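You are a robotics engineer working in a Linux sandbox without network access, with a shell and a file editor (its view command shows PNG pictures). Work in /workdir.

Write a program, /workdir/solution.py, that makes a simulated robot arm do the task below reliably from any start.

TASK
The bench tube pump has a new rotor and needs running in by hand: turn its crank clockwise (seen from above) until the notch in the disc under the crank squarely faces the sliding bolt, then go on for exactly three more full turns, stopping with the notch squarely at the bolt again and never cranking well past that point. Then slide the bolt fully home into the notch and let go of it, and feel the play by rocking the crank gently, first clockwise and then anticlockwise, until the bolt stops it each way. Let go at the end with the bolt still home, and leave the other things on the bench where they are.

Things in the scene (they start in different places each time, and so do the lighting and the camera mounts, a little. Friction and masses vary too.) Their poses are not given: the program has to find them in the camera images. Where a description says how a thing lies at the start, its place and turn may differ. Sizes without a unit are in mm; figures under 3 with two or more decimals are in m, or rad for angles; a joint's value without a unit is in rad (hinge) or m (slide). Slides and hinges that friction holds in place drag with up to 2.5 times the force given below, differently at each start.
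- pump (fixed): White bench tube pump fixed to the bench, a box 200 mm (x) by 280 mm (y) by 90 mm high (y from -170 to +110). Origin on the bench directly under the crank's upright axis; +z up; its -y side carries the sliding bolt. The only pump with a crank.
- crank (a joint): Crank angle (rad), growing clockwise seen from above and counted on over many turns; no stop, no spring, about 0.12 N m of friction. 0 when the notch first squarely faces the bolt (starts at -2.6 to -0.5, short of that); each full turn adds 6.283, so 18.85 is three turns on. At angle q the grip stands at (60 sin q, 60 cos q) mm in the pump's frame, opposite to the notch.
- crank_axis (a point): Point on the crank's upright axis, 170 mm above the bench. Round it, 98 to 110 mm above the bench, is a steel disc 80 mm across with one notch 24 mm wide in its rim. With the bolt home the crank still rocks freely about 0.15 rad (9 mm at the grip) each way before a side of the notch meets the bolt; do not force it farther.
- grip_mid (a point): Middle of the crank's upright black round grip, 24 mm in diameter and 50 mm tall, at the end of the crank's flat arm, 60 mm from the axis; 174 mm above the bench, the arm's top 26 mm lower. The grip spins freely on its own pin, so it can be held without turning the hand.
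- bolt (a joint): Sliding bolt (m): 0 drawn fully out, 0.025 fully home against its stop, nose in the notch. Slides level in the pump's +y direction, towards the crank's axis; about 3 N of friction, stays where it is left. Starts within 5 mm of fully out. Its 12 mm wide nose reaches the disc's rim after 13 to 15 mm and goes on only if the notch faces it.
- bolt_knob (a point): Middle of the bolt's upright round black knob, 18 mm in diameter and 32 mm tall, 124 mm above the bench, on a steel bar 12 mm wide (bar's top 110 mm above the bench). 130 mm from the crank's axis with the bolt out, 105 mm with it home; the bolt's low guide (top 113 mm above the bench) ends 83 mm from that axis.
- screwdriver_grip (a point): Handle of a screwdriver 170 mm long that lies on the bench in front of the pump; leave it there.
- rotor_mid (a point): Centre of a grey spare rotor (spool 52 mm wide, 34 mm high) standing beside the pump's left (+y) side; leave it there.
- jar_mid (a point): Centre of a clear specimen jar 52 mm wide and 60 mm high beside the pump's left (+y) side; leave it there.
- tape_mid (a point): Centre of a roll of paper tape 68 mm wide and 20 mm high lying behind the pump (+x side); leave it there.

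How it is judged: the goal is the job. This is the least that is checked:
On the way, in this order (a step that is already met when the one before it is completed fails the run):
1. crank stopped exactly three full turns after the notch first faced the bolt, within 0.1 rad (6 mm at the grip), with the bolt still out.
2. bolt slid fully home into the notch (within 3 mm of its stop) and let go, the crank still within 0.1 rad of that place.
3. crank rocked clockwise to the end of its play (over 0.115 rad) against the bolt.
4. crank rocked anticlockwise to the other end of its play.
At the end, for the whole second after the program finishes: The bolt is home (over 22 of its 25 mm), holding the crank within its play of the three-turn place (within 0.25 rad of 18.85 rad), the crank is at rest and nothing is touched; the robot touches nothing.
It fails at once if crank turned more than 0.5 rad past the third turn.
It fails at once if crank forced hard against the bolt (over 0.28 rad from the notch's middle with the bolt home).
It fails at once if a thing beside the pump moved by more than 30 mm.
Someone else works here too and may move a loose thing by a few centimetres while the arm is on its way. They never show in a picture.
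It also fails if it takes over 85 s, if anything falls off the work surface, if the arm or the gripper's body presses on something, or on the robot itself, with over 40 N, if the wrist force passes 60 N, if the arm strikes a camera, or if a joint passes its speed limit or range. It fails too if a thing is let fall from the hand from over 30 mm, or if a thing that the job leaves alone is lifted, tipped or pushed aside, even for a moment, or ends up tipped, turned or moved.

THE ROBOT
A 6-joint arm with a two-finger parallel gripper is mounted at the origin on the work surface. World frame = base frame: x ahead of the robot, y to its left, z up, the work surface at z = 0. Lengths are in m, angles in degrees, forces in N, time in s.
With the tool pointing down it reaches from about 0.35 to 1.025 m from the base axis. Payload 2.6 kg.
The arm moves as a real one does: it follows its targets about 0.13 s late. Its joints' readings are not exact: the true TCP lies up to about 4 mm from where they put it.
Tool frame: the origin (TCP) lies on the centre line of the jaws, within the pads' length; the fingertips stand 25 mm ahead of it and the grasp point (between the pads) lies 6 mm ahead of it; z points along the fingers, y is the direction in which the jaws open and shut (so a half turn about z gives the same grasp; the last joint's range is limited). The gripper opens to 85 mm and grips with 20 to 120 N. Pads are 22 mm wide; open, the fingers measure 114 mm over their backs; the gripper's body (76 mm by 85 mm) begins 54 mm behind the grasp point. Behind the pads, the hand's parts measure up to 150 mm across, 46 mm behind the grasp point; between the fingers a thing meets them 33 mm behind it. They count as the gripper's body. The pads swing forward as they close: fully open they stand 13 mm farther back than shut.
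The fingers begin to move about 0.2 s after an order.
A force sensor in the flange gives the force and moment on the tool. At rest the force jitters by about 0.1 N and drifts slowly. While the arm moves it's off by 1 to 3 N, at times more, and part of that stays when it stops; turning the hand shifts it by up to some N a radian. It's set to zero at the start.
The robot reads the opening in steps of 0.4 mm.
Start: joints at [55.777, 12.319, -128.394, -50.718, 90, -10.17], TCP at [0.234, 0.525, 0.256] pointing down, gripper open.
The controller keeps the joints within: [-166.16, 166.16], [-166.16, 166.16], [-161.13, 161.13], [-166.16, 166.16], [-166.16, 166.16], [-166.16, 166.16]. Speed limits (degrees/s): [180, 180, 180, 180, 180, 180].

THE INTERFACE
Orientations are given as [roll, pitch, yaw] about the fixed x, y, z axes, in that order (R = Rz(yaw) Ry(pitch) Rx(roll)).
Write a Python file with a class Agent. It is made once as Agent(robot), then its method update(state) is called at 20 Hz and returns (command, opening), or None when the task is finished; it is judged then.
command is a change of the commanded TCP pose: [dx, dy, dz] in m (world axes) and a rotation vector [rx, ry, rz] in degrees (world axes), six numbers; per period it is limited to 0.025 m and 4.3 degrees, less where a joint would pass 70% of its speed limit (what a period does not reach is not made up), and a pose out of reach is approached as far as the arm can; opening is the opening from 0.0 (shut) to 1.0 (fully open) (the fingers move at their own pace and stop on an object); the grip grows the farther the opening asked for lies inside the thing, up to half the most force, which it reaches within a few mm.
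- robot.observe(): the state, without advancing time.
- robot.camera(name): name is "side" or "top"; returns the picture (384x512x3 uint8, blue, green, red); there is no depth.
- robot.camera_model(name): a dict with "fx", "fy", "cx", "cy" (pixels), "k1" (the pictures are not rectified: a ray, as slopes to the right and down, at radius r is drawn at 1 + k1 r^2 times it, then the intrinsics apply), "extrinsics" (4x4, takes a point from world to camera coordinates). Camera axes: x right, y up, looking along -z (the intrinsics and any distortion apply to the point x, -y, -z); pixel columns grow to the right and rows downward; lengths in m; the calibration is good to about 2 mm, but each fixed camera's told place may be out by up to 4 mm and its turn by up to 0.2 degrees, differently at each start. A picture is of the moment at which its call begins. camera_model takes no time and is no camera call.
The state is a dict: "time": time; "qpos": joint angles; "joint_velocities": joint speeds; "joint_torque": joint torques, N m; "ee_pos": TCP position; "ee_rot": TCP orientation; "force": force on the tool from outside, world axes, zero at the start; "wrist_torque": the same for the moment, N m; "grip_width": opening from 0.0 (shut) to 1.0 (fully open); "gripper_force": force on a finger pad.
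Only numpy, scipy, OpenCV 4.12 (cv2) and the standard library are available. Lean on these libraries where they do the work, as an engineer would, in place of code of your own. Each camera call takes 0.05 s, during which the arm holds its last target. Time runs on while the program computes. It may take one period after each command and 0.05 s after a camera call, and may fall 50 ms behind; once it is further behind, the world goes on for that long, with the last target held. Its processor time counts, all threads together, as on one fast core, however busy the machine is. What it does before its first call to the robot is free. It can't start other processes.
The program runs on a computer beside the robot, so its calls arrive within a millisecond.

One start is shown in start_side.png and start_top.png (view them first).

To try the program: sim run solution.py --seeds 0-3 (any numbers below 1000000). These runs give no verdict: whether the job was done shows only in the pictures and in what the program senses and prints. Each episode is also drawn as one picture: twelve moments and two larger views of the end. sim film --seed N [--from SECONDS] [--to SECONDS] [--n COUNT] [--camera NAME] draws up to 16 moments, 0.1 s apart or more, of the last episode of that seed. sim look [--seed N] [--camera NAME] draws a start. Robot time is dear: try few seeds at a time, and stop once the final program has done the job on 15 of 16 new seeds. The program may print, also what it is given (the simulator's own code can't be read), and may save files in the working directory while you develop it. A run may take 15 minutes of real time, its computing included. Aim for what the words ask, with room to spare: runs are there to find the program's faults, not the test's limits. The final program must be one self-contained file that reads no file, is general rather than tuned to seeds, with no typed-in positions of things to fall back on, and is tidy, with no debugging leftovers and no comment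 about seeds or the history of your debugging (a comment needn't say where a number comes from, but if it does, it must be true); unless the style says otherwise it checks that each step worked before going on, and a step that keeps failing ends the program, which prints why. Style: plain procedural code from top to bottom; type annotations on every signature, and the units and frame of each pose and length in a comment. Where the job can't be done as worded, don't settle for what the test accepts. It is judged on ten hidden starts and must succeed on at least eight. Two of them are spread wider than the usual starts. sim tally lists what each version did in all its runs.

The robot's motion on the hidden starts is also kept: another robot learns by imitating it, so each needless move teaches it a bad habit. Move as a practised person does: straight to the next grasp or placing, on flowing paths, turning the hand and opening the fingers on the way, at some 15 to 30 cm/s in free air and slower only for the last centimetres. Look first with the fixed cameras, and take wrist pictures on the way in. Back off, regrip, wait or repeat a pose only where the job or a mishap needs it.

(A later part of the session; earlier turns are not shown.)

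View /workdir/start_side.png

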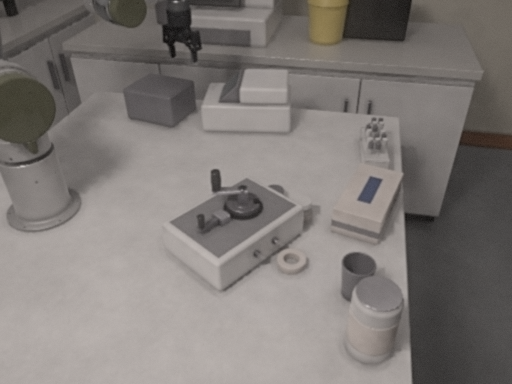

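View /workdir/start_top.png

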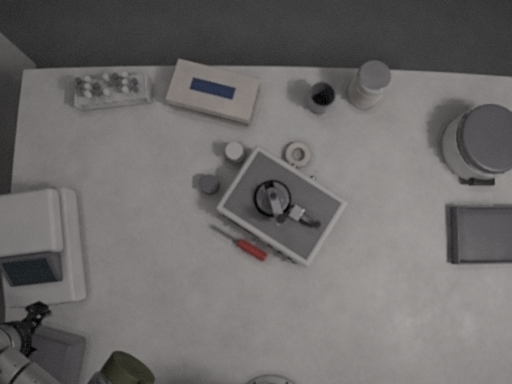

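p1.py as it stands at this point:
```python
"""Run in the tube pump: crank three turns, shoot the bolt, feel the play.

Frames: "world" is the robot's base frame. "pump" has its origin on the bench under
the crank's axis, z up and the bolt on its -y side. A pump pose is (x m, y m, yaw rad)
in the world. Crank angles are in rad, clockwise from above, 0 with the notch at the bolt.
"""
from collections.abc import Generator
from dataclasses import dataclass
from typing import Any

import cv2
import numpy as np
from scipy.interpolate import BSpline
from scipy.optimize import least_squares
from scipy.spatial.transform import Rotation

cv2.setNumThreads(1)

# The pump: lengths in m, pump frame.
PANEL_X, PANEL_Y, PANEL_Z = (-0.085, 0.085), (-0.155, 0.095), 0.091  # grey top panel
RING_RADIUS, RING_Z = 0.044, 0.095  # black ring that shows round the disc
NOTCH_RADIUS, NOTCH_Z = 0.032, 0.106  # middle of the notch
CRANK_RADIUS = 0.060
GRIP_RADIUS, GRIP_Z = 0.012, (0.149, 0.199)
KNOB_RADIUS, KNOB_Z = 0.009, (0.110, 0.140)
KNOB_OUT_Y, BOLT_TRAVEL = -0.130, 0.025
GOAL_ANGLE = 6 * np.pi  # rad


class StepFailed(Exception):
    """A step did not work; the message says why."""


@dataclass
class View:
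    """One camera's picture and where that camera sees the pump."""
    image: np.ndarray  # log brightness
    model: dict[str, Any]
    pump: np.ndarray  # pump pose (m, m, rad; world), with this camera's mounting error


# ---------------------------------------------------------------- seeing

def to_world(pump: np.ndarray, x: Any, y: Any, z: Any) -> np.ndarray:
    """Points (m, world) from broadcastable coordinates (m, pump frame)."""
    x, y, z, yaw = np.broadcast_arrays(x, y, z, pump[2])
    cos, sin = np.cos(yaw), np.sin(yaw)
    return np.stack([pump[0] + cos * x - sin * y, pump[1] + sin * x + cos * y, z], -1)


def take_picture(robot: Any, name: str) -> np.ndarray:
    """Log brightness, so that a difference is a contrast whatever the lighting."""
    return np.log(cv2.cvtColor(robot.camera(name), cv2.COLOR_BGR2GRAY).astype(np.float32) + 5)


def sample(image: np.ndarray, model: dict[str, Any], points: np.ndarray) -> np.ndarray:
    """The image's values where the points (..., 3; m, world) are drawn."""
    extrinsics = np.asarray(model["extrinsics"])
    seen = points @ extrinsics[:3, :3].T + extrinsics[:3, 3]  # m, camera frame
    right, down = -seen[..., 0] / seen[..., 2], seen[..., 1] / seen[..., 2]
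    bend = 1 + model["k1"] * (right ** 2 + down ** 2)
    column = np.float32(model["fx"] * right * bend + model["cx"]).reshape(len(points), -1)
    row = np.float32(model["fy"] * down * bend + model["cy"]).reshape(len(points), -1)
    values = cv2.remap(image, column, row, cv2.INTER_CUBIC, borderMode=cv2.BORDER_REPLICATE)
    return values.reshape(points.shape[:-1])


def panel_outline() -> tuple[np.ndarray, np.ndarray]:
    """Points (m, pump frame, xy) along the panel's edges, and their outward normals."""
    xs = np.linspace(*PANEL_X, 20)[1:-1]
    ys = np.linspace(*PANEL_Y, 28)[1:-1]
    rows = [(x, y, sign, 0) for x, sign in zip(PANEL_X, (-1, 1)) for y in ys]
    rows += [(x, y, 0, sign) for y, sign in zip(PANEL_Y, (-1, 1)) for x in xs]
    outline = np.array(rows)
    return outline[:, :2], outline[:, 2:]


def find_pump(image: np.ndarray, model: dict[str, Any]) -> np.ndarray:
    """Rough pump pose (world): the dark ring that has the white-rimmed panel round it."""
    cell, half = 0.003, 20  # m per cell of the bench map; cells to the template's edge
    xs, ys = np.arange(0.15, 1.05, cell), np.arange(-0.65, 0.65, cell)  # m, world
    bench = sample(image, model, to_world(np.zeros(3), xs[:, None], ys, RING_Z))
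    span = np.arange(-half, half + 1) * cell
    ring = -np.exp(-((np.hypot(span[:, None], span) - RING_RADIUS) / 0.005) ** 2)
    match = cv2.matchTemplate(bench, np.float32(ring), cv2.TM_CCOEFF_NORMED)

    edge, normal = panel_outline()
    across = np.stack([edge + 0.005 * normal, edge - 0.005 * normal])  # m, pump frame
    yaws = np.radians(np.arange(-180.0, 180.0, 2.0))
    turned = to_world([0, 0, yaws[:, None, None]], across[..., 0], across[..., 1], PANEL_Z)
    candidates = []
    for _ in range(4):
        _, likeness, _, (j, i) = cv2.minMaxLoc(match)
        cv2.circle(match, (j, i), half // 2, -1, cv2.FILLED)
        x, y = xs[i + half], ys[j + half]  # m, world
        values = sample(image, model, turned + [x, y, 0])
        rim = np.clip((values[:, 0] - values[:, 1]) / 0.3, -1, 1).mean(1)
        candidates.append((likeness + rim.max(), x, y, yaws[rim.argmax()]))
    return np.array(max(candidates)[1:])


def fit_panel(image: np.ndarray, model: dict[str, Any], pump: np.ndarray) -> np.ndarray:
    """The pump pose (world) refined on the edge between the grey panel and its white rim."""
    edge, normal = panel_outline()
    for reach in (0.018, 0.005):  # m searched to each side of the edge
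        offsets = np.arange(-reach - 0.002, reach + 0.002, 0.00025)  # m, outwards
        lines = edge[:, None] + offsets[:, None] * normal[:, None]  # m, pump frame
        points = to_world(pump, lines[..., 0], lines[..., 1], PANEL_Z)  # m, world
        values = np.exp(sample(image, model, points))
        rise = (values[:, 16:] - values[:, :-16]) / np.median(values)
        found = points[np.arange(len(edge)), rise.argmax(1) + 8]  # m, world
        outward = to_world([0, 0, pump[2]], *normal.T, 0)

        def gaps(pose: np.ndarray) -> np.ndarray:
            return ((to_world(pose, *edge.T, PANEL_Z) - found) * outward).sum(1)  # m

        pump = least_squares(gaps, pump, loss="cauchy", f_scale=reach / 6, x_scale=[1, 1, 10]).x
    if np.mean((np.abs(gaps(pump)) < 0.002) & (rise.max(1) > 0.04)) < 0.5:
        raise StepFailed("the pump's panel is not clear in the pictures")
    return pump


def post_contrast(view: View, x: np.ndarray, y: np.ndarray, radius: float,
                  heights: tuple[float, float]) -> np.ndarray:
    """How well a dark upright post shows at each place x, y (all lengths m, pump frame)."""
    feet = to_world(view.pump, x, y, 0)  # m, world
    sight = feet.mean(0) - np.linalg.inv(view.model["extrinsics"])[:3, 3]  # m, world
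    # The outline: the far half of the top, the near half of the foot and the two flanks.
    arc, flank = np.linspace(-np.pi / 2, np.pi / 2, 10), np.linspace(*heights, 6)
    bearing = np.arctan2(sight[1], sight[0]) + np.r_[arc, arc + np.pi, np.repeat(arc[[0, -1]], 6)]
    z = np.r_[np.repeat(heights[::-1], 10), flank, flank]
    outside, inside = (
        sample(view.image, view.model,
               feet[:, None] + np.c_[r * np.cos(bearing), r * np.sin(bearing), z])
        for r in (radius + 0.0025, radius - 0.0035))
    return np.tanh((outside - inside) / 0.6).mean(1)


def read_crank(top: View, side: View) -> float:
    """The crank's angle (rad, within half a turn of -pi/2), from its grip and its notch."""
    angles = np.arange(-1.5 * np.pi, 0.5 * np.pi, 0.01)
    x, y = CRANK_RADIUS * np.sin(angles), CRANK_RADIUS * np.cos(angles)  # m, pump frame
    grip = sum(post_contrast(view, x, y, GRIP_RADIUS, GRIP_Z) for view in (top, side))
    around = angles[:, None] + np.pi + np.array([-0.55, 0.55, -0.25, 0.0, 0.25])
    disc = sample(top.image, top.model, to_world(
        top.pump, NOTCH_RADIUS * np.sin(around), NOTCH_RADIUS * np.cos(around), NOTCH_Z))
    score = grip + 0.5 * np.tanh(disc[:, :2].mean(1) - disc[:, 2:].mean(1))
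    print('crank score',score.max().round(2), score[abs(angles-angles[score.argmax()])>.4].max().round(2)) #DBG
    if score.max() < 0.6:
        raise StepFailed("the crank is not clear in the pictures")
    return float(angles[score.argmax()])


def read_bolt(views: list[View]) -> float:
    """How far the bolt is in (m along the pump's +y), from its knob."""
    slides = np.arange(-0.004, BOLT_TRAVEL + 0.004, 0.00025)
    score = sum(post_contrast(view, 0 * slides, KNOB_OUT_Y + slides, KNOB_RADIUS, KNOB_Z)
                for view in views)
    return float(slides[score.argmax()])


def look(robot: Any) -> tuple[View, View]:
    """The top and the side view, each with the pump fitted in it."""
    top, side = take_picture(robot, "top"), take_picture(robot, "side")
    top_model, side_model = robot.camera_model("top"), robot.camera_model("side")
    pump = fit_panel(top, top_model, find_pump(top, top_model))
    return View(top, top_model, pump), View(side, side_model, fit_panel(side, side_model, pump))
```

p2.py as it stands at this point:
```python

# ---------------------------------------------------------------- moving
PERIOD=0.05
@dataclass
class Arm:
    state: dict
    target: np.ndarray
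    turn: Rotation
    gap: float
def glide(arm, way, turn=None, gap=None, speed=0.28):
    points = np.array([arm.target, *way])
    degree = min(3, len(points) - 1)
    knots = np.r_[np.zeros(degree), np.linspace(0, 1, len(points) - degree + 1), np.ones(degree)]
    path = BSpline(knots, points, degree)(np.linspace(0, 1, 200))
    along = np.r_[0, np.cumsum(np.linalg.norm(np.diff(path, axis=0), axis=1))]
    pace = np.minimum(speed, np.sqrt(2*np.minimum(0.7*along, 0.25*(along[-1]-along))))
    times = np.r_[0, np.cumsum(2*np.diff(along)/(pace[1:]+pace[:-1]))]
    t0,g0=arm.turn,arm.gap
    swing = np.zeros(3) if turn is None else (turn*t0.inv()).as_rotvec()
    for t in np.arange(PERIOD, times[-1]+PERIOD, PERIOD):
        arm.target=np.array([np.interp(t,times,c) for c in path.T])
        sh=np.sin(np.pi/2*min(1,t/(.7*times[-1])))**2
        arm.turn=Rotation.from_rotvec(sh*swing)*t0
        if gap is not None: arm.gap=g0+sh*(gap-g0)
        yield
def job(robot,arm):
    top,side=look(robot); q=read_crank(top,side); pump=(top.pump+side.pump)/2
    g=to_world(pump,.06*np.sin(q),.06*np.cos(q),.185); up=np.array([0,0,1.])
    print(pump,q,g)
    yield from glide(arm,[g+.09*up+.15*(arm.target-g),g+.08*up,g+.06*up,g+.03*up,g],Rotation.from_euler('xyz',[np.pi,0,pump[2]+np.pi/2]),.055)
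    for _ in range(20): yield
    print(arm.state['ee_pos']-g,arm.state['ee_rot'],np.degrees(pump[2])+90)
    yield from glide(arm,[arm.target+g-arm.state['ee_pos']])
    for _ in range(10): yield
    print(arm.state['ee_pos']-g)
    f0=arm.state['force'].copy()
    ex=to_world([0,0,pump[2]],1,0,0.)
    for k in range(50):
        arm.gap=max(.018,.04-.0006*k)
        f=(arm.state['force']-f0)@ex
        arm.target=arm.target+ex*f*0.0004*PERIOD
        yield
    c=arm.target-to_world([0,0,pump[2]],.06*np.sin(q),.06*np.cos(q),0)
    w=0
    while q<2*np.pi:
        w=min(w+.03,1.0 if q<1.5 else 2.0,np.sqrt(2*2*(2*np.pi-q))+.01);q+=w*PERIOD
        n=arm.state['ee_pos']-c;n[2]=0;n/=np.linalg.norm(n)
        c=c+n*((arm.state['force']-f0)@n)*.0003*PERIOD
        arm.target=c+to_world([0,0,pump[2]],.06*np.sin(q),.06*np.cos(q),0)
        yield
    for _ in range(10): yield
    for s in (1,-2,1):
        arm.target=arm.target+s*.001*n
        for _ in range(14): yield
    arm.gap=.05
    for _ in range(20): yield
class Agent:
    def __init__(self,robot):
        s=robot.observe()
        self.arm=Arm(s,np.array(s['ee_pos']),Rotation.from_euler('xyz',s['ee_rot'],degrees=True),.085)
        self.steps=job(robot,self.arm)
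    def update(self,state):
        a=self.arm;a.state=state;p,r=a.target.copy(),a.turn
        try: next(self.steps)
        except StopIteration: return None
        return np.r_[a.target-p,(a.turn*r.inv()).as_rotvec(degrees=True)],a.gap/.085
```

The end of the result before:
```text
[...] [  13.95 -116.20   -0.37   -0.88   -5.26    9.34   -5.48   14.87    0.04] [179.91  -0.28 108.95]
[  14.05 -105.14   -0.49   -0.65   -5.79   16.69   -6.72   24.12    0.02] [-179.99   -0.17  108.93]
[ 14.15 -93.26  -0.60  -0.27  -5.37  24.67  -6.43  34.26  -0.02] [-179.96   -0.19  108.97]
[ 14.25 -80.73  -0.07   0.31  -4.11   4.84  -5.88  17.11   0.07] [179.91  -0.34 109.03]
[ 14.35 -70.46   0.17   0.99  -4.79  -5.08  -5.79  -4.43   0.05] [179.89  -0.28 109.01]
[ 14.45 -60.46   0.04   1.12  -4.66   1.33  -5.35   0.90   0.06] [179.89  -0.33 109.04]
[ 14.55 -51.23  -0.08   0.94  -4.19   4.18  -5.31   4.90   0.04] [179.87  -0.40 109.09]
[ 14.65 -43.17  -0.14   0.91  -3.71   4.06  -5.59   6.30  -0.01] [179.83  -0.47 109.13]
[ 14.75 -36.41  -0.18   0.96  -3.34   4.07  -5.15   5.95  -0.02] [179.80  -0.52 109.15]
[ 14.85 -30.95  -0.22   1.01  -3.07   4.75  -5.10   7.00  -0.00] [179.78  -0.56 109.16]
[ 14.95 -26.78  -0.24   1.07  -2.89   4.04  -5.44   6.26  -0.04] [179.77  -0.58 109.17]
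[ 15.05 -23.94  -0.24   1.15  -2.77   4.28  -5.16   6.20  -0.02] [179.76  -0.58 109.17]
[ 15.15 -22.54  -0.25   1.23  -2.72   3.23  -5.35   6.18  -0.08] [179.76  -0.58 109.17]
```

```bash
cd /workdir; cat > idn.py <<'E'
import numpy as np
from scipy.optimize import least_squares as ls
from scipy.spatial.transform import Rotation as Ro
np.set_printoptions(suppress=True,linewidth=200,precision=2,floatmode='fixed')
L=np.load('logs/6a468e.npy');Q=np.radians(L[:,19:25])
print(L[::25,19:25])
m=np.where((L[:,0]>8.3)&(L[:,0]<15))[0]
T=L[:,1:4]*1e3+[2.2,3.2,3.8];P=L[:,4:7]*1e3;F=L[:,7:10]-[1.5,2.6,.3]
Z=Ro.from_euler('xyz',L[:,13:16],degrees=True).as_matrix()[:,:,2]
def cyl(p): return np.sqrt(p[:,0]**2+p[:,1]**2-102**2)
er=np.c_[np.cos(Q[:,0]),np.sin(Q[:,0])]
rt,rp=cyl(T),cyl(P);fr=(F[:,:2]*er).sum(1);tilt=(Z[:,:2]*er).sum(1)*1e3
for i in m[::2]: print(np.array([L[i,0],rt[i-3]-rp[i],rt[i-4]-rp[i],(rp[i+1]-rp[i-1])*10,P[i,2]-T[i,2],tilt[i],fr[i],F[i,2]]),(L[i+1,19:25]-L[i-1,19:25])*10)
E
python3 idn.py
```

```text
[[  55.78   12.32 -128.73  -50.46   90.00  -10.17]
 [  26.94   -4.65 -143.84  -49.76   90.11  -61.48]
 [ -12.37    1.99 -139.58  -51.67   90.38 -121.41]
 [ -13.07   15.85 -143.22  -68.86   90.55 -122.21]
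 [ -13.49   16.49 -143.71  -69.96   90.55 -122.63]
 [ -13.51   16.47 -143.73  -69.96   90.47 -122.63]
 [ -13.69   16.45 -144.01  -70.34   90.50 -122.80]
 [ -11.70   15.60 -145.82  -71.37   90.41 -120.70]
 [  -3.86   17.16 -142.71  -69.84   90.55 -112.96]
 [  -2.62   22.47 -132.01  -64.51   90.61 -111.75]
 [  -9.33   24.25 -128.41  -62.66   90.97 -118.63]
 [ -13.31   16.24 -144.53  -70.71   90.47 -122.29]
 [  -2.59   18.53 -140.00  -68.54   90.63 -111.76]
 [  -2.50   18.60 -139.87  -68.47   90.55 -111.60]
 [  -2.49   18.65 -139.70  -68.32   90.60 -111.60]]
[  8.35  -2.56  -1.91 -14.11  -0.01  -0.67   6.79   5.10] [ 2.04 -1.01 -2.02 -0.98 -0.40  2.26]
[  8.45  -2.48  -1.77 -15.37  -0.01  -0.71   6.28   5.56] [ 2.45 -1.11 -2.20 -1.07 -0.40  2.65]
[  8.55  -2.37  -1.63 -16.04  -0.02  -0.76   4.56   7.36] [ 2.89 -1.15 -2.29 -1.11 -0.40  3.08]
[  8.65  -2.23  -1.50 -16.17  -0.03  -0.82   3.14   8.28] [ 3.38 -1.17 -2.31 -1.11 -0.38  3.55]
[  8.75  -2.07  -1.36 -15.70  -0.04  -0.89   1.91  10.04] [ 3.91 -1.12 -2.24 -1.07 -0.34  4.06]
[  8.85  -1.88  -1.24 -14.26  -0.06  -0.97  -0.17  11.99] [ 4.50 -1.02 -2.03 -0.97 -0.28  4.60]
[  8.95  -1.66  -1.14 -12.01  -0.08  -1.05  -2.80  13.35] [ 5.13 -0.85 -1.71 -0.80 -0.18  5.18]
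[ 9.05 -1.41 -1.05 -8.56 -0.10 -1.14 -4.23 15.79] [ 5.79 -0.60 -1.22 -0.58 -0.05  5.76]
[ 9.15 -1.17 -1.03 -3.75 -0.12 -1.20 -6.70 18.63] [ 6.45 -0.26 -0.55 -0.26  0.10  6.35]
[ 9.25 -0.91 -1.05  1.52 -0.14 -1.23 -7.61 19.03] [ 7.04  0.08  0.12 -0.04  0.44  6.90]
[ 9.35 -0.49 -0.97  5.77 -0.06 -0.83  0.74 10.79] [ 7.05  0.37  0.59 -0.16  0.27  7.24]
[ 9.45  0.21 -0.66 12.07  0.11 -0.15 14.73 -4.92] [ 6.73  0.66  1.73  0.82 -0.52  7.23]
[  9.55   1.12  -0.28  20.83   0.25   0.28  16.20 -16.75] [ 6.80  1.59  3.02  1.34 -0.32  6.98]
[ 9.65  2.01  0.18 29.91  0.16 -0.03  8.04 -8.32] [6.96 2.22 4.48 2.49 0.27 6.65]
[ 9.75  2.66  0.62 36.52  0.09 -0.36  0.59 -0.93] [6.74 2.69 5.39 2.83 0.47 6.30]
[ 9.85  3.03  0.85 41.73  0.05 -0.51 -3.21  2.39] [6.33 3.07 6.11 3.09 0.44 5.93]
[ 9.95  3.23  0.88 46.24  0.03 -0.55 -5.07  3.66] [5.82 3.42 6.77 3.35 0.36 5.49]
[10.05  3.34  0.82 50.28  0.02 -0.49 -5.11  5.93] [5.25 3.72 7.36 3.60 0.31 5.00]
[10.15  3.41  0.73 53.74  0.00 -0.41 -6.11  6.57] [4.64 3.98 7.89 3.86 0.27 4.42]
[10.25  3.44  0.63 56.64 -0.00 -0.30 -6.56  6.44] [3.99 4.19 8.34 4.08 0.25 3.82]
[10.35  3.45  0.53 58.81 -0.01 -0.19 -6.58  6.82] [3.33 4.35 8.69 4.27 0.22 3.18]
[10.45  3.44  0.44 60.37 -0.01 -0.07 -6.40  7.48] [2.66 4.47 8.95 4.41 0.21 2.52]
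[10.55  3.40  0.36 61.38 -0.01  0.05 -6.36  6.18] [1.95 4.55 9.12 4.50 0.29 1.86]
[10.65  3.32  0.27 61.61 -0.02  0.17 -5.91  6.45] [1.26 4.57 9.19 4.55 0.26 1.19]
[10.75  3.25  0.22 61.29 -0.02  0.29 -5.55  6.23] [0.60 4.55 9.17 4.56 0.24 0.53]
[10.85  3.16  0.18 60.25 -0.02  0.38 -5.81  6.84] [0.02 4.49 9.07 4.52 0.09 0.03]
[10.95  3.10  0.19 57.96 -0.02  0.48 -5.01  6.99] [-0.19  4.36  8.85  4.44 -0.68 -0.00]
[11.05  3.11  0.31 54.74 -0.04  0.52 -5.97  7.65] [-0.46  4.15  8.47  4.34 -1.20 -0.01]
[11.15  3.16  0.50 52.74 -0.06  0.46 -6.27  7.87] [-1.65  3.95  8.07  4.13 -0.00 -1.21]
[11.25  3.07  0.60 49.85 -0.06  0.45 -6.52  8.80] [-2.34  3.72  7.60  3.88  0.38 -2.64]
[11.35  2.93  0.63 46.55 -0.06  0.48 -6.02  8.37] [-2.85  3.47  7.09  3.61  0.46 -3.14]
[11.45  2.76  0.65 42.99 -0.06  0.52 -5.66  8.19] [-3.27  3.21  6.56  3.32  0.46 -3.56]
[11.55  2.57  0.66 39.16 -0.06  0.58 -4.97  8.19] [-3.66  2.92  5.97  3.00  0.46 -3.95]
[11.65  2.34  0.65 35.11 -0.04  0.68 -3.72  6.78] [-4.01  2.63  5.35  2.66  0.45 -4.28]
[11.75  2.09  0.62 30.75 -0.03  0.78 -2.37  5.95] [-4.40  2.29  4.67  2.33  0.72 -4.59]
[11.85  1.82  0.58 26.40 -0.02  0.88 -1.06  5.37] [-4.67  1.97  4.00  1.96  0.61 -4.85]
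[11.95  1.52  0.52 22.18  0.00  1.03  1.61  3.36] [-5.02  1.65  3.33  1.59  0.57 -5.18]
[12.05  1.20  0.40 18.15  0.03  1.23  4.39  1.01] [-5.53  1.35  2.70  1.22  0.45 -5.63]
[12.15  0.84  0.29 13.24  0.06  1.47  7.38 -2.09] [-6.12  1.00  1.95  0.80  0.19 -6.12]
[12.25  0.45  0.20  6.88  0.10  1.76 10.64 -4.23] [-6.76  0.52  0.99  0.32 -0.15 -6.60]
[12.35  0.09  0.22 -0.54  0.12  1.95 13.70 -6.65] [-7.33 -0.01 -0.01  0.04 -0.49 -7.06]
[12.45 -0.42  0.13 -6.49  0.04  1.42  5.20  0.24] [-7.50 -0.42 -0.62  0.37 -0.36 -7.54]
[ 12.55  -1.26  -0.16 -16.06  -0.17   0.46  -8.36  15.79] [-7.32 -1.04 -2.37 -0.95  0.53 -7.82]
[ 12.65  -2.28  -0.37 -31.67  -0.26  -0.08  -7.42  22.72] [-7.96 -2.47 -4.97 -2.57  0.00 -7.95]
[ 12.75  -3.20  -0.60 -47.06  -0.18   0.58  -1.02  16.60] [-8.43 -3.55 -7.46 -4.22 -0.52 -7.95]
[ 12.85  -3.83  -0.69 -60.46  -0.11   0.97   4.75  12.22] [-8.35 -4.56 -9.38 -4.95 -0.56 -7.80]
[ 12.95  -4.22  -0.55 -73.13  -0.08   1.05   6.92  11.00] [ -7.93  -5.51 -11.21  -5.69  -0.50  -7.43]
[ 13.05  -4.49  -0.26 -85.13  -0.06   0.94   7.14   9.37] [ -7.22  -6.41 -12.96  -6.46  -0.45  -6.81]
[ 13.15  -4.69   0.08 -96.29  -0.05   0.74   7.61   8.99] [ -6.22  -7.22 -14.56  -7.20  -0.46  -5.85]
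[  13.25   -4.83    0.42 -105.89   -0.04    0.48    8.75    8.36] [ -4.83  -7.91 -15.89  -7.83  -0.65  -4.53]
[  13.35   -4.84    0.73 -112.64   -0.03    0.18    7.93    7.95] [ -3.08  -8.39 -16.80  -8.24  -0.73  -2.83]
[  13.45   -4.79    0.94 -115.83   -0.02   -0.11    6.47    8.55] [ -0.96  -8.59 -17.17  -8.40  -0.77  -0.77]
[  13.55   -4.64    1.03 -112.72   -0.02   -0.43    5.42    8.63] [  0.46  -8.42 -16.81  -8.22   1.06   0.00]
[  13.65   -4.62    0.65 -103.96   -0.03   -0.62    6.59    7.03] [  3.60  -7.70 -15.37  -7.57   0.03   3.31]
[ 13.75  -4.23   0.25 -90.01  -0.02  -0.79   5.79   7.95] [  6.72  -6.59 -13.13  -6.44  -0.93   7.28]
[ 13.85  -3.54  -0.08 -71.66  -0.04  -0.99   1.90   9.41] [  9.35  -5.20 -10.30  -4.99  -1.47   9.82]
[ 13.95  -2.59  -0.29 -50.44  -0.07  -1.22  -3.91  14.87] [11.58 -3.59 -7.09 -3.32 -1.77 11.83]
[ 14.05  -1.36  -0.33 -27.56  -0.15  -1.63 -12.03  24.12] [13.32 -1.93 -3.76 -1.53 -0.91 13.24]
[ 14.15  -0.01  -0.26  -2.01  -0.26  -2.18 -22.63  34.26] [14.71 -0.21 -0.43 -0.13  1.47 14.04]
[14.25  1.35 -0.10 21.02 -0.09 -1.34 -4.95 17.11] [14.06  1.23  2.65  0.71  0.54 14.10]
[14.35  2.51 -0.01 45.85  0.13 -0.38  3.68 -4.43] [12.54  3.43  6.62  3.02 -0.08 12.48]
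[14.45  3.44  0.04 62.21  0.07 -0.60 -3.38  0.90] [10.73  4.62  9.08  4.53  0.74 10.22]
[14.55  3.87  0.38 66.93  0.02 -0.63 -6.44  4.90] [8.47 4.95 9.75 4.77 0.68 7.98]
[14.65  3.85  0.59 64.88  0.01 -0.49 -6.78  6.30] [6.24 4.79 9.43 4.54 0.83 5.99]
[14.75  3.66  0.78 57.43 -0.00 -0.33 -6.56  5.95] [4.46 4.25 8.40 4.05 0.48 4.31]
[14.85  3.41  1.03 47.44 -0.00 -0.17 -6.88  7.00] [3.04 3.52 6.96 3.36 0.32 2.97]
[14.95  3.13  1.34 35.53 -0.00 -0.03 -6.73  6.26] [1.97 2.64 5.23 2.52 0.16 1.94]
```

```bash
cd /workdir; python3 - <<'E'
s=open('p1.py').read()
s=s.replace('''GOAL_ANGLE = 6 * np.pi  # rad
''','''BOLT_PAST_RIM = 0.0195  # midway between the nose on the disc's rim and the bolt home
GOAL_ANGLE, PLAY = 6 * np.pi, 0.15  # rad

# The robot.
PERIOD = 0.05  # s
LAG = 4  # periods from a command until the readings show it
START_SAG = np.array([0.0022, 0.0032, 0.0038])  # m, world: first target less first reading
FULL_GAP, READY_GAP = 0.085, 0.048  # m between the pads
GRIP_TCP_Z, KNOB_TCP_Z, CLEAR_TCP_Z = 0.184, 0.142, 0.255  # m, world
STICTION = np.array([0.0008, 0.0020])  # m the TCP trails by, along and across the arm's reach
UP = np.array([0.0, 0.0, 1.0])
ATTEMPTS = 3

Steps = Generator[None, None, None]  # yields once per control period
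''')
s=s.replace('''

# ---------------------------------------------------------------- seeing''','''

@dataclass
class Pump:
    """What is known of the pump, from sight and from touch."""
    pose: np.ndarray  # m, m, rad; world
    angle: float  # rad, the crank, counted on over the turns
    slide: float  # m along the pump's +y, the bolt


@dataclass
class Arm:
    """The robot's latest state and what it is being asked for."""
    state: dict[str, Any]
    target: np.ndarray  # TCP position, m, world
    yaw: float  # of the down-pointing tool, rad, world
    gap: float  # m between the pads


# ---------------------------------------------------------------- seeing''')
s=s.replace("import Generator","import Callable, Generator").replace("from scipy.spatial.transform import Rotation\n","")
s=''.join(l for l in s.splitlines(True) if '#DBG' not in l)
s+='''
def merge_poses(views: list[View]) -> np.ndarray:
    """The pump pose (world) nearest to the cameras' lines of sight."""
    weights = []
    for view in views:
        sight = to_world(view.pump, 0, 0, PANEL_Z) - np.linalg.inv(view.model["extrinsics"])[:3, 3]
        weights.append(np.eye(2) - np.outer(sight[:2], sight[:2]) / (sight @ sight))
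    place = np.linalg.solve(sum(weights), sum(w @ v.pump[:2] for w, v in zip(weights, views)))
    return np.r_[place, np.mean([view.pump[2] for view in views])]

'''
open('p1.py','w').write(s)
E
cat > p2.py <<'E'

# ---------------------------------------------------------------- moving

def nearest_turn(angle: float, near: float) -> float:
    """The angle plus the whole turns that bring it closest to `near` (all rad)."""
    return angle + 2 * np.pi * round((near - angle) / (2 * np.pi))


def grip_place(pump: Pump, angle: float) -> np.ndarray:
    """The TCP (m, world) that holds the crank's grip at this crank angle (rad)."""
    return to_world(pump.pose, CRANK_RADIUS * np.sin(angle), CRANK_RADIUS * np.cos(angle),
                    GRIP_TCP_Z)


def pump_direction(pump: Pump, angle: float) -> np.ndarray:
    """Level unit vector (world) at `angle` (rad) clockwise from the pump's +y."""
    return to_world([0, 0, pump.pose[2]], np.sin(angle), np.cos(angle), 0)


def felt_angle(arm: Arm, pump: Pump) -> float:
    """The crank's angle (rad) according to the hand that holds its grip."""
    x, y = arm.state["ee_pos"][:2] - pump.pose[:2]  # m, world axes
    return nearest_turn(np.arctan2(x, y) + pump.pose[2], pump.angle)


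def jaw_yaw(arm: Arm, pump: Pump) -> float:
    """The nearest tool yaw (rad, world) in the wrist's range with the jaws across the bolt."""
    swing = np.arctan2(pump.pose[1], pump.pose[0]) - np.arctan2(arm.target[1], arm.target[0])
    yaws = pump.pose[2] + np.pi * np.arange(-2.5, 3)
    wrist = arm.state["qpos"][5] + np.degrees(swing - (yaws - arm.yaw))  # degrees, last joint
    yaws = yaws[np.abs(wrist) < 152]
    return float(yaws[np.abs(yaws - arm.yaw).argmin()])


def glide(arm: Arm, way: list[np.ndarray], yaw: float) -> Steps:
    """Flow past the points of `way` (m, world) to its last one, slowing for the end.

    On the way the hand turns to `yaw` (rad, world) and the fingers get ready to grasp.
    """
    points = np.array([arm.target, *way])
    degree = min(3, len(way))
    knots = np.pad(np.linspace(0, 1, len(points) - degree + 1), degree, "edge")
    path = BSpline(knots, points, degree)(np.linspace(0, 1, 400))  # m, world
    along = np.r_[0, np.cumsum(np.linalg.norm(np.diff(path, axis=0), axis=1))]  # m
    speed = np.clip(np.sqrt(np.minimum(1.6 * along, 0.6 * (along[-1] - along))), 0.005, 0.28)
    times = np.r_[0, np.cumsum(2 * np.diff(along) / (speed[1:] + speed[:-1]))]  # s
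    first_yaw, first_gap = arm.yaw, arm.gap
    for time in np.arange(PERIOD, times[-1] + PERIOD, PERIOD):
        share = np.sin(np.pi / 2 * min(1, time / (0.75 * times[-1]))) ** 2
        arm.target = np.array([np.interp(time, times, axis) for axis in path.T])
        arm.yaw += np.clip(first_yaw + share * (yaw - first_yaw) - arm.yaw, -0.07, 0.07)
        arm.gap = first_gap + share * (READY_GAP - first_gap)
        yield


def reach(arm: Arm, pump: Pump, place: np.ndarray) -> Steps:
    """Bring the open jaws round the post at `place` (TCP, m, world)."""
    if arm.target[2] > CLEAR_TCP_Z - 0.02:
        above = np.r_[place[:2], CLEAR_TCP_Z]  # m, world
        way = [above + 0.15 * (arm.target - above), above, (above + place) / 2, place]
        yield from glide(arm, way, jaw_yaw(arm, pump))
    else:
        # Grip, hub and knob line up with the gap between the jaws, so a low arc will do.
        arc = [np.r_[(arm.target + share * (place - arm.target))[:2], GRIP_TCP_Z + 0.03]
               for share in (0.15, 0.85)]  # m, world
        yield from glide(arm, [*arc, place], arm.yaw)


def holds(arm: Arm, radius: float) -> bool:
    """Whether the pads are pressing on a post of this radius (m)."""
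    width = arm.state["grip_width"] * FULL_GAP  # m
    return arm.state["gripper_force"] > 15 and abs(width - 2 * radius) < 0.003


def grasp(arm: Arm, pump: Pump, radius: float, doubt: float) -> Steps:
    """Close on a post, giving way to the pad that meets it first.

    The post has this `radius` (m) and may stand up to `doubt` (m) off the jaws' middle.
    """
    jaws = pump_direction(pump, np.pi / 2)
    shut = 2 * radius - 0.004  # m
    unloaded = arm.state["force"]  # N, world
    arm.gap = 2 * (radius + doubt)
    for _ in range(round(4.0 / PERIOD)):
        push = (arm.state["force"] - unloaded) @ jaws  # N
        if arm.gap == shut and holds(arm, radius) and abs(push) < 6:
            return
        arm.gap = max(shut, arm.gap - PERIOD * np.interp(abs(push), [3, 8], [0.028, 0.006]))
        arm.target = arm.target + PERIOD * 0.0006 * (push - np.clip(push, -1.5, 1.5)) * jaws
        yield
    if not holds(arm, radius):
        raise StepFailed(f"the fingers got no hold of the {2000 * radius:.0f} mm post")


def let_go(arm: Arm) -> Steps:
    """Stop pushing and open the fingers until they are clear of what they held."""
    arm.target = np.array(arm.state["ee_pos"])
    arm.gap = READY_GAP
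    for _ in range(round(2.0 / PERIOD)):
        yield
        if arm.state["grip_width"] * FULL_GAP > 2 * GRIP_RADIUS + 0.004:
            return
    raise StepFailed("the fingers do not open")


def feel_stop(arm: Arm, position: Callable[[], float], heading: Callable[[], np.ndarray],
              expected: float, doubt: float, creep: float) -> Steps:
    """Move what is held along `heading` (world) until a stop resists it.

    `position` (m along the motion) should then be within `doubt` (m) of `expected` (m);
    that last stretch is taken at the `creep` speed (m/s).
    """
    start, unloaded = position(), arm.state["force"]  # m; N, world
    steps, drags, pressed = [], [], 0  # m; N; periods
    for _ in range(round(6.0 / PERIOD)):
        resistance = (unloaded - arm.state["force"]) @ heading()  # N
        short = expected - doubt - position()  # m
        if short > 0 and position() > start + 0.001:
            drags.append(resistance)
        limit = min(np.median(drags[-8:]) + 5, 25) if drags and short <= 0 else 25  # N
        pressed = pressed + 1 if resistance > limit else 0
        if pressed == 2:
            print('stop',np.round([1000*start,1000*position(),resistance,limit],1),len(drags)) #DBG
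            return
        if position() > expected + 1.5 * doubt:
            break
        speed = min(0.008 * (len(steps) + 1), 6 * (short - sum(steps[-LAG:])))  # m/s
        steps.append(PERIOD * np.clip(speed, creep, 0.03))
        arm.target = arm.target + steps[-1] * heading()
        yield
    raise StepFailed("no stop was felt where there should be one")


# ---------------------------------------------------------------- the job

def take_crank(arm: Arm, pump: Pump, doubt: float) -> Steps:
    """Grasp the grip, known to within `doubt` (m), and place the pump's axis by it."""
    yield from reach(arm, pump, grip_place(pump, pump.angle))
    yield from grasp(arm, pump, GRIP_RADIUS, doubt)
    pump.pose[:2] += (arm.state["ee_pos"] - grip_place(pump, pump.angle))[:2]


def fit_axis(trail: np.ndarray, guess: np.ndarray) -> np.ndarray:
    """The centre of the crank's circle through the hand's trail (all xy, m, world)."""
    def errors(centre: np.ndarray) -> np.ndarray:
        return np.r_[np.linalg.norm(trail - centre, axis=1) - CRANK_RADIUS, 0.2 * (centre - guess)]

    return least_squares(errors, guess, method="lm").x


def run_in(arm: Arm, pump: Pump) -> Steps:
    """Crank clockwise to the goal, learning the axis from where the crank leads the hand."""
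    yield from take_crank(arm, pump, 0.008)
    guess = pump.pose[:2].copy()  # m, world
    trail = [arm.state["ee_pos"][:2]]  # m, world
    outward = np.r_[guess, 0] / np.linalg.norm(guess)
    arm_axes = np.array([outward, np.cross(UP, outward)])  # along and across the arm's reach
    asked, rate, steps = pump.angle, 0.0, []  # rad; rad/s; rad
    for _ in range(round(25.0 / PERIOD)):
        if np.linalg.norm(arm.state["ee_pos"][:2] - trail[-1]) > 0.004:
            trail.append(arm.state["ee_pos"][:2])
            pump.pose[:2] = fit_axis(np.array(trail[-70:]), guess)
        pump.angle = felt_angle(arm, pump)
        if not holds(arm, GRIP_RADIUS):
            raise StepFailed("the crank's grip slipped from the fingers")
        if asked - sum(steps[-LAG:]) - pump.angle > 0.25:
            raise StepFailed("the crank is jammed")
        left = GOAL_ANGLE - pump.angle - sum(steps[-LAG:])  # rad still to be asked for
        if left < 0.008 and sum(steps[-LAG:]) < 0.004:
            break
        left = max(left, 0.0)
        rate = min(rate + 2.0 * PERIOD, 2.5, np.sqrt(5 * left), 7 * left)
        steps.append(rate * PERIOD)
        asked += steps[-1]
        velocity = arm_axes @ pump_direction(pump, asked + np.pi / 2)  # of unit length
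        lead = STICTION * np.tanh(6 * velocity) @ arm_axes * min(1, len(steps) / 5)  # m, world
        arm.target = grip_place(pump, asked) + lead
        yield
    if abs(pump.angle - GOAL_ANGLE) > 0.05:
        raise StepFailed(f"the crank stopped {pump.angle - GOAL_ANGLE:+.2f} rad from its goal")
    print(f"crank stopped {pump.angle - GOAL_ANGLE:+.3f} rad from the third turn")
    print('axis',pump.pose,'guess err',((guess-pump.pose[:2])*1000).round(1)) #DBG


def shoot_bolt(arm: Arm, pump: Pump) -> Steps:
    """Slide the bolt to its stop and let go of it."""
    yield from reach(arm, pump, to_world(pump.pose, 0, KNOB_OUT_Y + pump.slide, KNOB_TCP_Z))
    yield from grasp(arm, pump, KNOB_RADIUS, 0.004)
    inward = pump_direction(pump, 0.0)
    out = arm.state["ee_pos"] @ inward - pump.slide  # m along `inward`: the TCP with the bolt out

    def slide() -> float:
        return arm.state["ee_pos"] @ inward - out  # m

    yield from feel_stop(arm, slide, lambda: inward, BOLT_TRAVEL, 0.004, 0.010)
    pump.slide = slide()
    if pump.slide < BOLT_PAST_RIM or not holds(arm, KNOB_RADIUS):
        raise StepFailed(f"the bolt stuck or slipped at {1000 * pump.slide:.0f} mm")
    print(f"bolt met its stop at {1000 * pump.slide:.1f} mm")
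    yield from let_go(arm)


def rock(arm: Arm, pump: Pump, sense: int) -> Steps:
    """Turn the held crank gently until the bolt stops it (sense +1: clockwise)."""
    def swing() -> float:
        return sense * CRANK_RADIUS * (felt_angle(arm, pump) - GOAL_ANGLE)  # m, at the grip

    def heading() -> np.ndarray:
        return pump_direction(pump, felt_angle(arm, pump) + sense * np.pi / 2)

    yield from feel_stop(arm, swing, heading, PLAY * CRANK_RADIUS, 0.0025, 0.005)
    pump.angle = felt_angle(arm, pump)
    if swing() < 0.8 * PLAY * CRANK_RADIUS:
        raise StepFailed("the crank stopped short of the end of its play")
    print(f"play ends at {pump.angle - GOAL_ANGLE:+.3f} rad")


def attempt_job(robot: Any, arm: Arm, pump: Pump) -> Steps:
    """Look at the pump and do whatever is left of the job."""
    top, side = look(robot)
    pump.pose = merge_poses([top, side])
    pump.angle = nearest_turn(read_crank(top, side), pump.angle)
    pump.slide = read_bolt([top, side])
    print('seen',pump) #DBG

    if pump.slide < BOLT_PAST_RIM:
        yield from run_in(arm, pump)
        yield from let_go(arm)
    yield from shoot_bolt(arm, pump)

    yield from take_crank(arm, pump, 0.003)
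    yield from rock(arm, pump, +1)
    yield from rock(arm, pump, -1)
    yield from let_go(arm)
    yield from glide(arm, [np.r_[arm.target[:2], CLEAR_TCP_Z]], arm.yaw)

    side.image = take_picture(robot, "side")
    print('bolt seen',read_bolt([side])) #DBG
    if read_bolt([side]) < BOLT_PAST_RIM:
        raise StepFailed("the side camera does not see the bolt home")


def job(robot: Any, arm: Arm) -> Steps:
    """Do the job; after a mishap, stand clear of the cameras and take it up again."""
    lookout = arm.target.copy()  # m, world
    pump = Pump(np.zeros(3), -np.pi / 2, 0.0)  # the crank starts within half a turn short of 0
    for attempt in range(1, ATTEMPTS + 1):
        try:
            yield from attempt_job(robot, arm, pump)
            return
        except StepFailed as reason:
            print(f"attempt {attempt} of {ATTEMPTS} failed: {reason}")
        yield from let_go(arm)
        above = np.r_[arm.target[:2], CLEAR_TCP_Z]  # m, world
        yield from glide(arm, [above, above + 0.02 * UP, lookout], arm.yaw)
    raise StepFailed("no attempts are left")


class Agent:
    """Runs the job one period at a time and turns its targets into commands."""

    def __init__(self, robot: Any) -> None:
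        state = robot.observe()
        self.arm = Arm(state, state["ee_pos"] + START_SAG, np.radians(state["ee_rot"][2]), FULL_GAP)
        self.steps = job(robot, self.arm)

    def update(self, state: dict[str, Any]) -> tuple[np.ndarray, float] | None:
        arm = self.arm
        arm.state, target, yaw = state, arm.target, arm.yaw
        try:
            next(self.steps)
        except StopIteration:
            return None
        except StepFailed as reason:
            print(f"giving up: {reason}")
            return None
        return np.r_[arm.target - target, 0, 0, np.degrees(arm.yaw - yaw)], arm.gap / FULL_GAP
E
cat > show.py <<'E'
import numpy as np,sys,cv2
ims=[]
for n in sys.argv[1:]:
    L=np.load(f'logs/{n}.npy');im=np.full((420,1800,3),255,np.uint8);sx=1780/L[-1,0]
    for v in range(-40,61,10): cv2.line(im,(0,250-4*v),(1800,250-4*v),(220,)*3 if v else (0,)*3);cv2.putText(im,str(v),(0,250-4*v),0,.4,0)
    for t in range(int(L[-1,0])+1): cv2.line(im,(int(t*sx),0),(int(t*sx),420),(230,)*3);cv2.putText(im,str(t),(int(t*sx),415),0,.4,0)
    for y,c in ((L[:,7],(0,0,255)),(L[:,8],(0,160,0)),(L[:,9],(255,0,0)),(L[:,12],(150,150,150)),(L[:,11]*1e3,(0,0,0)),((L[:,4]-L[-1,4])*200+45,(180,180,255)),((L[:,5]-L[-1,5])*200+55,(150,230,150))):
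        cv2.polylines(im,[np.int32(np.c_[L[:,0]*sx,250-4*y])],False,c,1,cv2.LINE_AA)
    ims.append(im)
cv2.imwrite('a.png',np.vstack(ims))
E
cat p1.py p2.py logw.py > dev.py; sim run dev.py --seeds 0-1; python3 show.py 952733 6a468e
```

View /workdir/a.png

```text
seed 0: ran (26.85 s)
  peaks (forces smoothed over 0.04 s; joint_speed as a share of its limit): {'wrist_N': 52.54, 'joint_speed': 0.18}
  printed:
    seen Pump(pose=array([ 0.66676267, -0.03992366, -0.42723387]), angle=-0.8923889803847711, slide=0.005250000000000008)
    crank stopped -0.005 rad from the third turn
    axis [ 0.66188954 -0.04138233 -0.42723387] guess err [4.  1.7]
    stop [ 5.3 25.9 14.7 12.2] 16
    bolt met its stop at 25.9 mm
    stop [-0.3  9.6 11.4  9.8] 14
    play ends at +0.161 rad
    stop [-9.6 10.7 26.6 25. ] 21
    play ends at -0.178 rad
    bolt seen 0.026250000000000027
    ID 952733
seed 1: stopped at 7.66 s: the force at the wrist passed 60 N (7.66 s)
  peaks (forces smoothed over 0.04 s; joint_speed as a share of its limit): {'wrist_N': 60.65, 'joint_speed': 0.37}
  printed:
    seen Pump(pose=array([0.54068881, 0.03024243, 0.33407272]), angle=-1.972388980384748, slide=0.0025000000000000057)
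seed 0 drawn, picture: /workdir/pics/film_27_0.png
seed 1 drawn, picture: /workdir/pics/film_27_1.png
2 run
```

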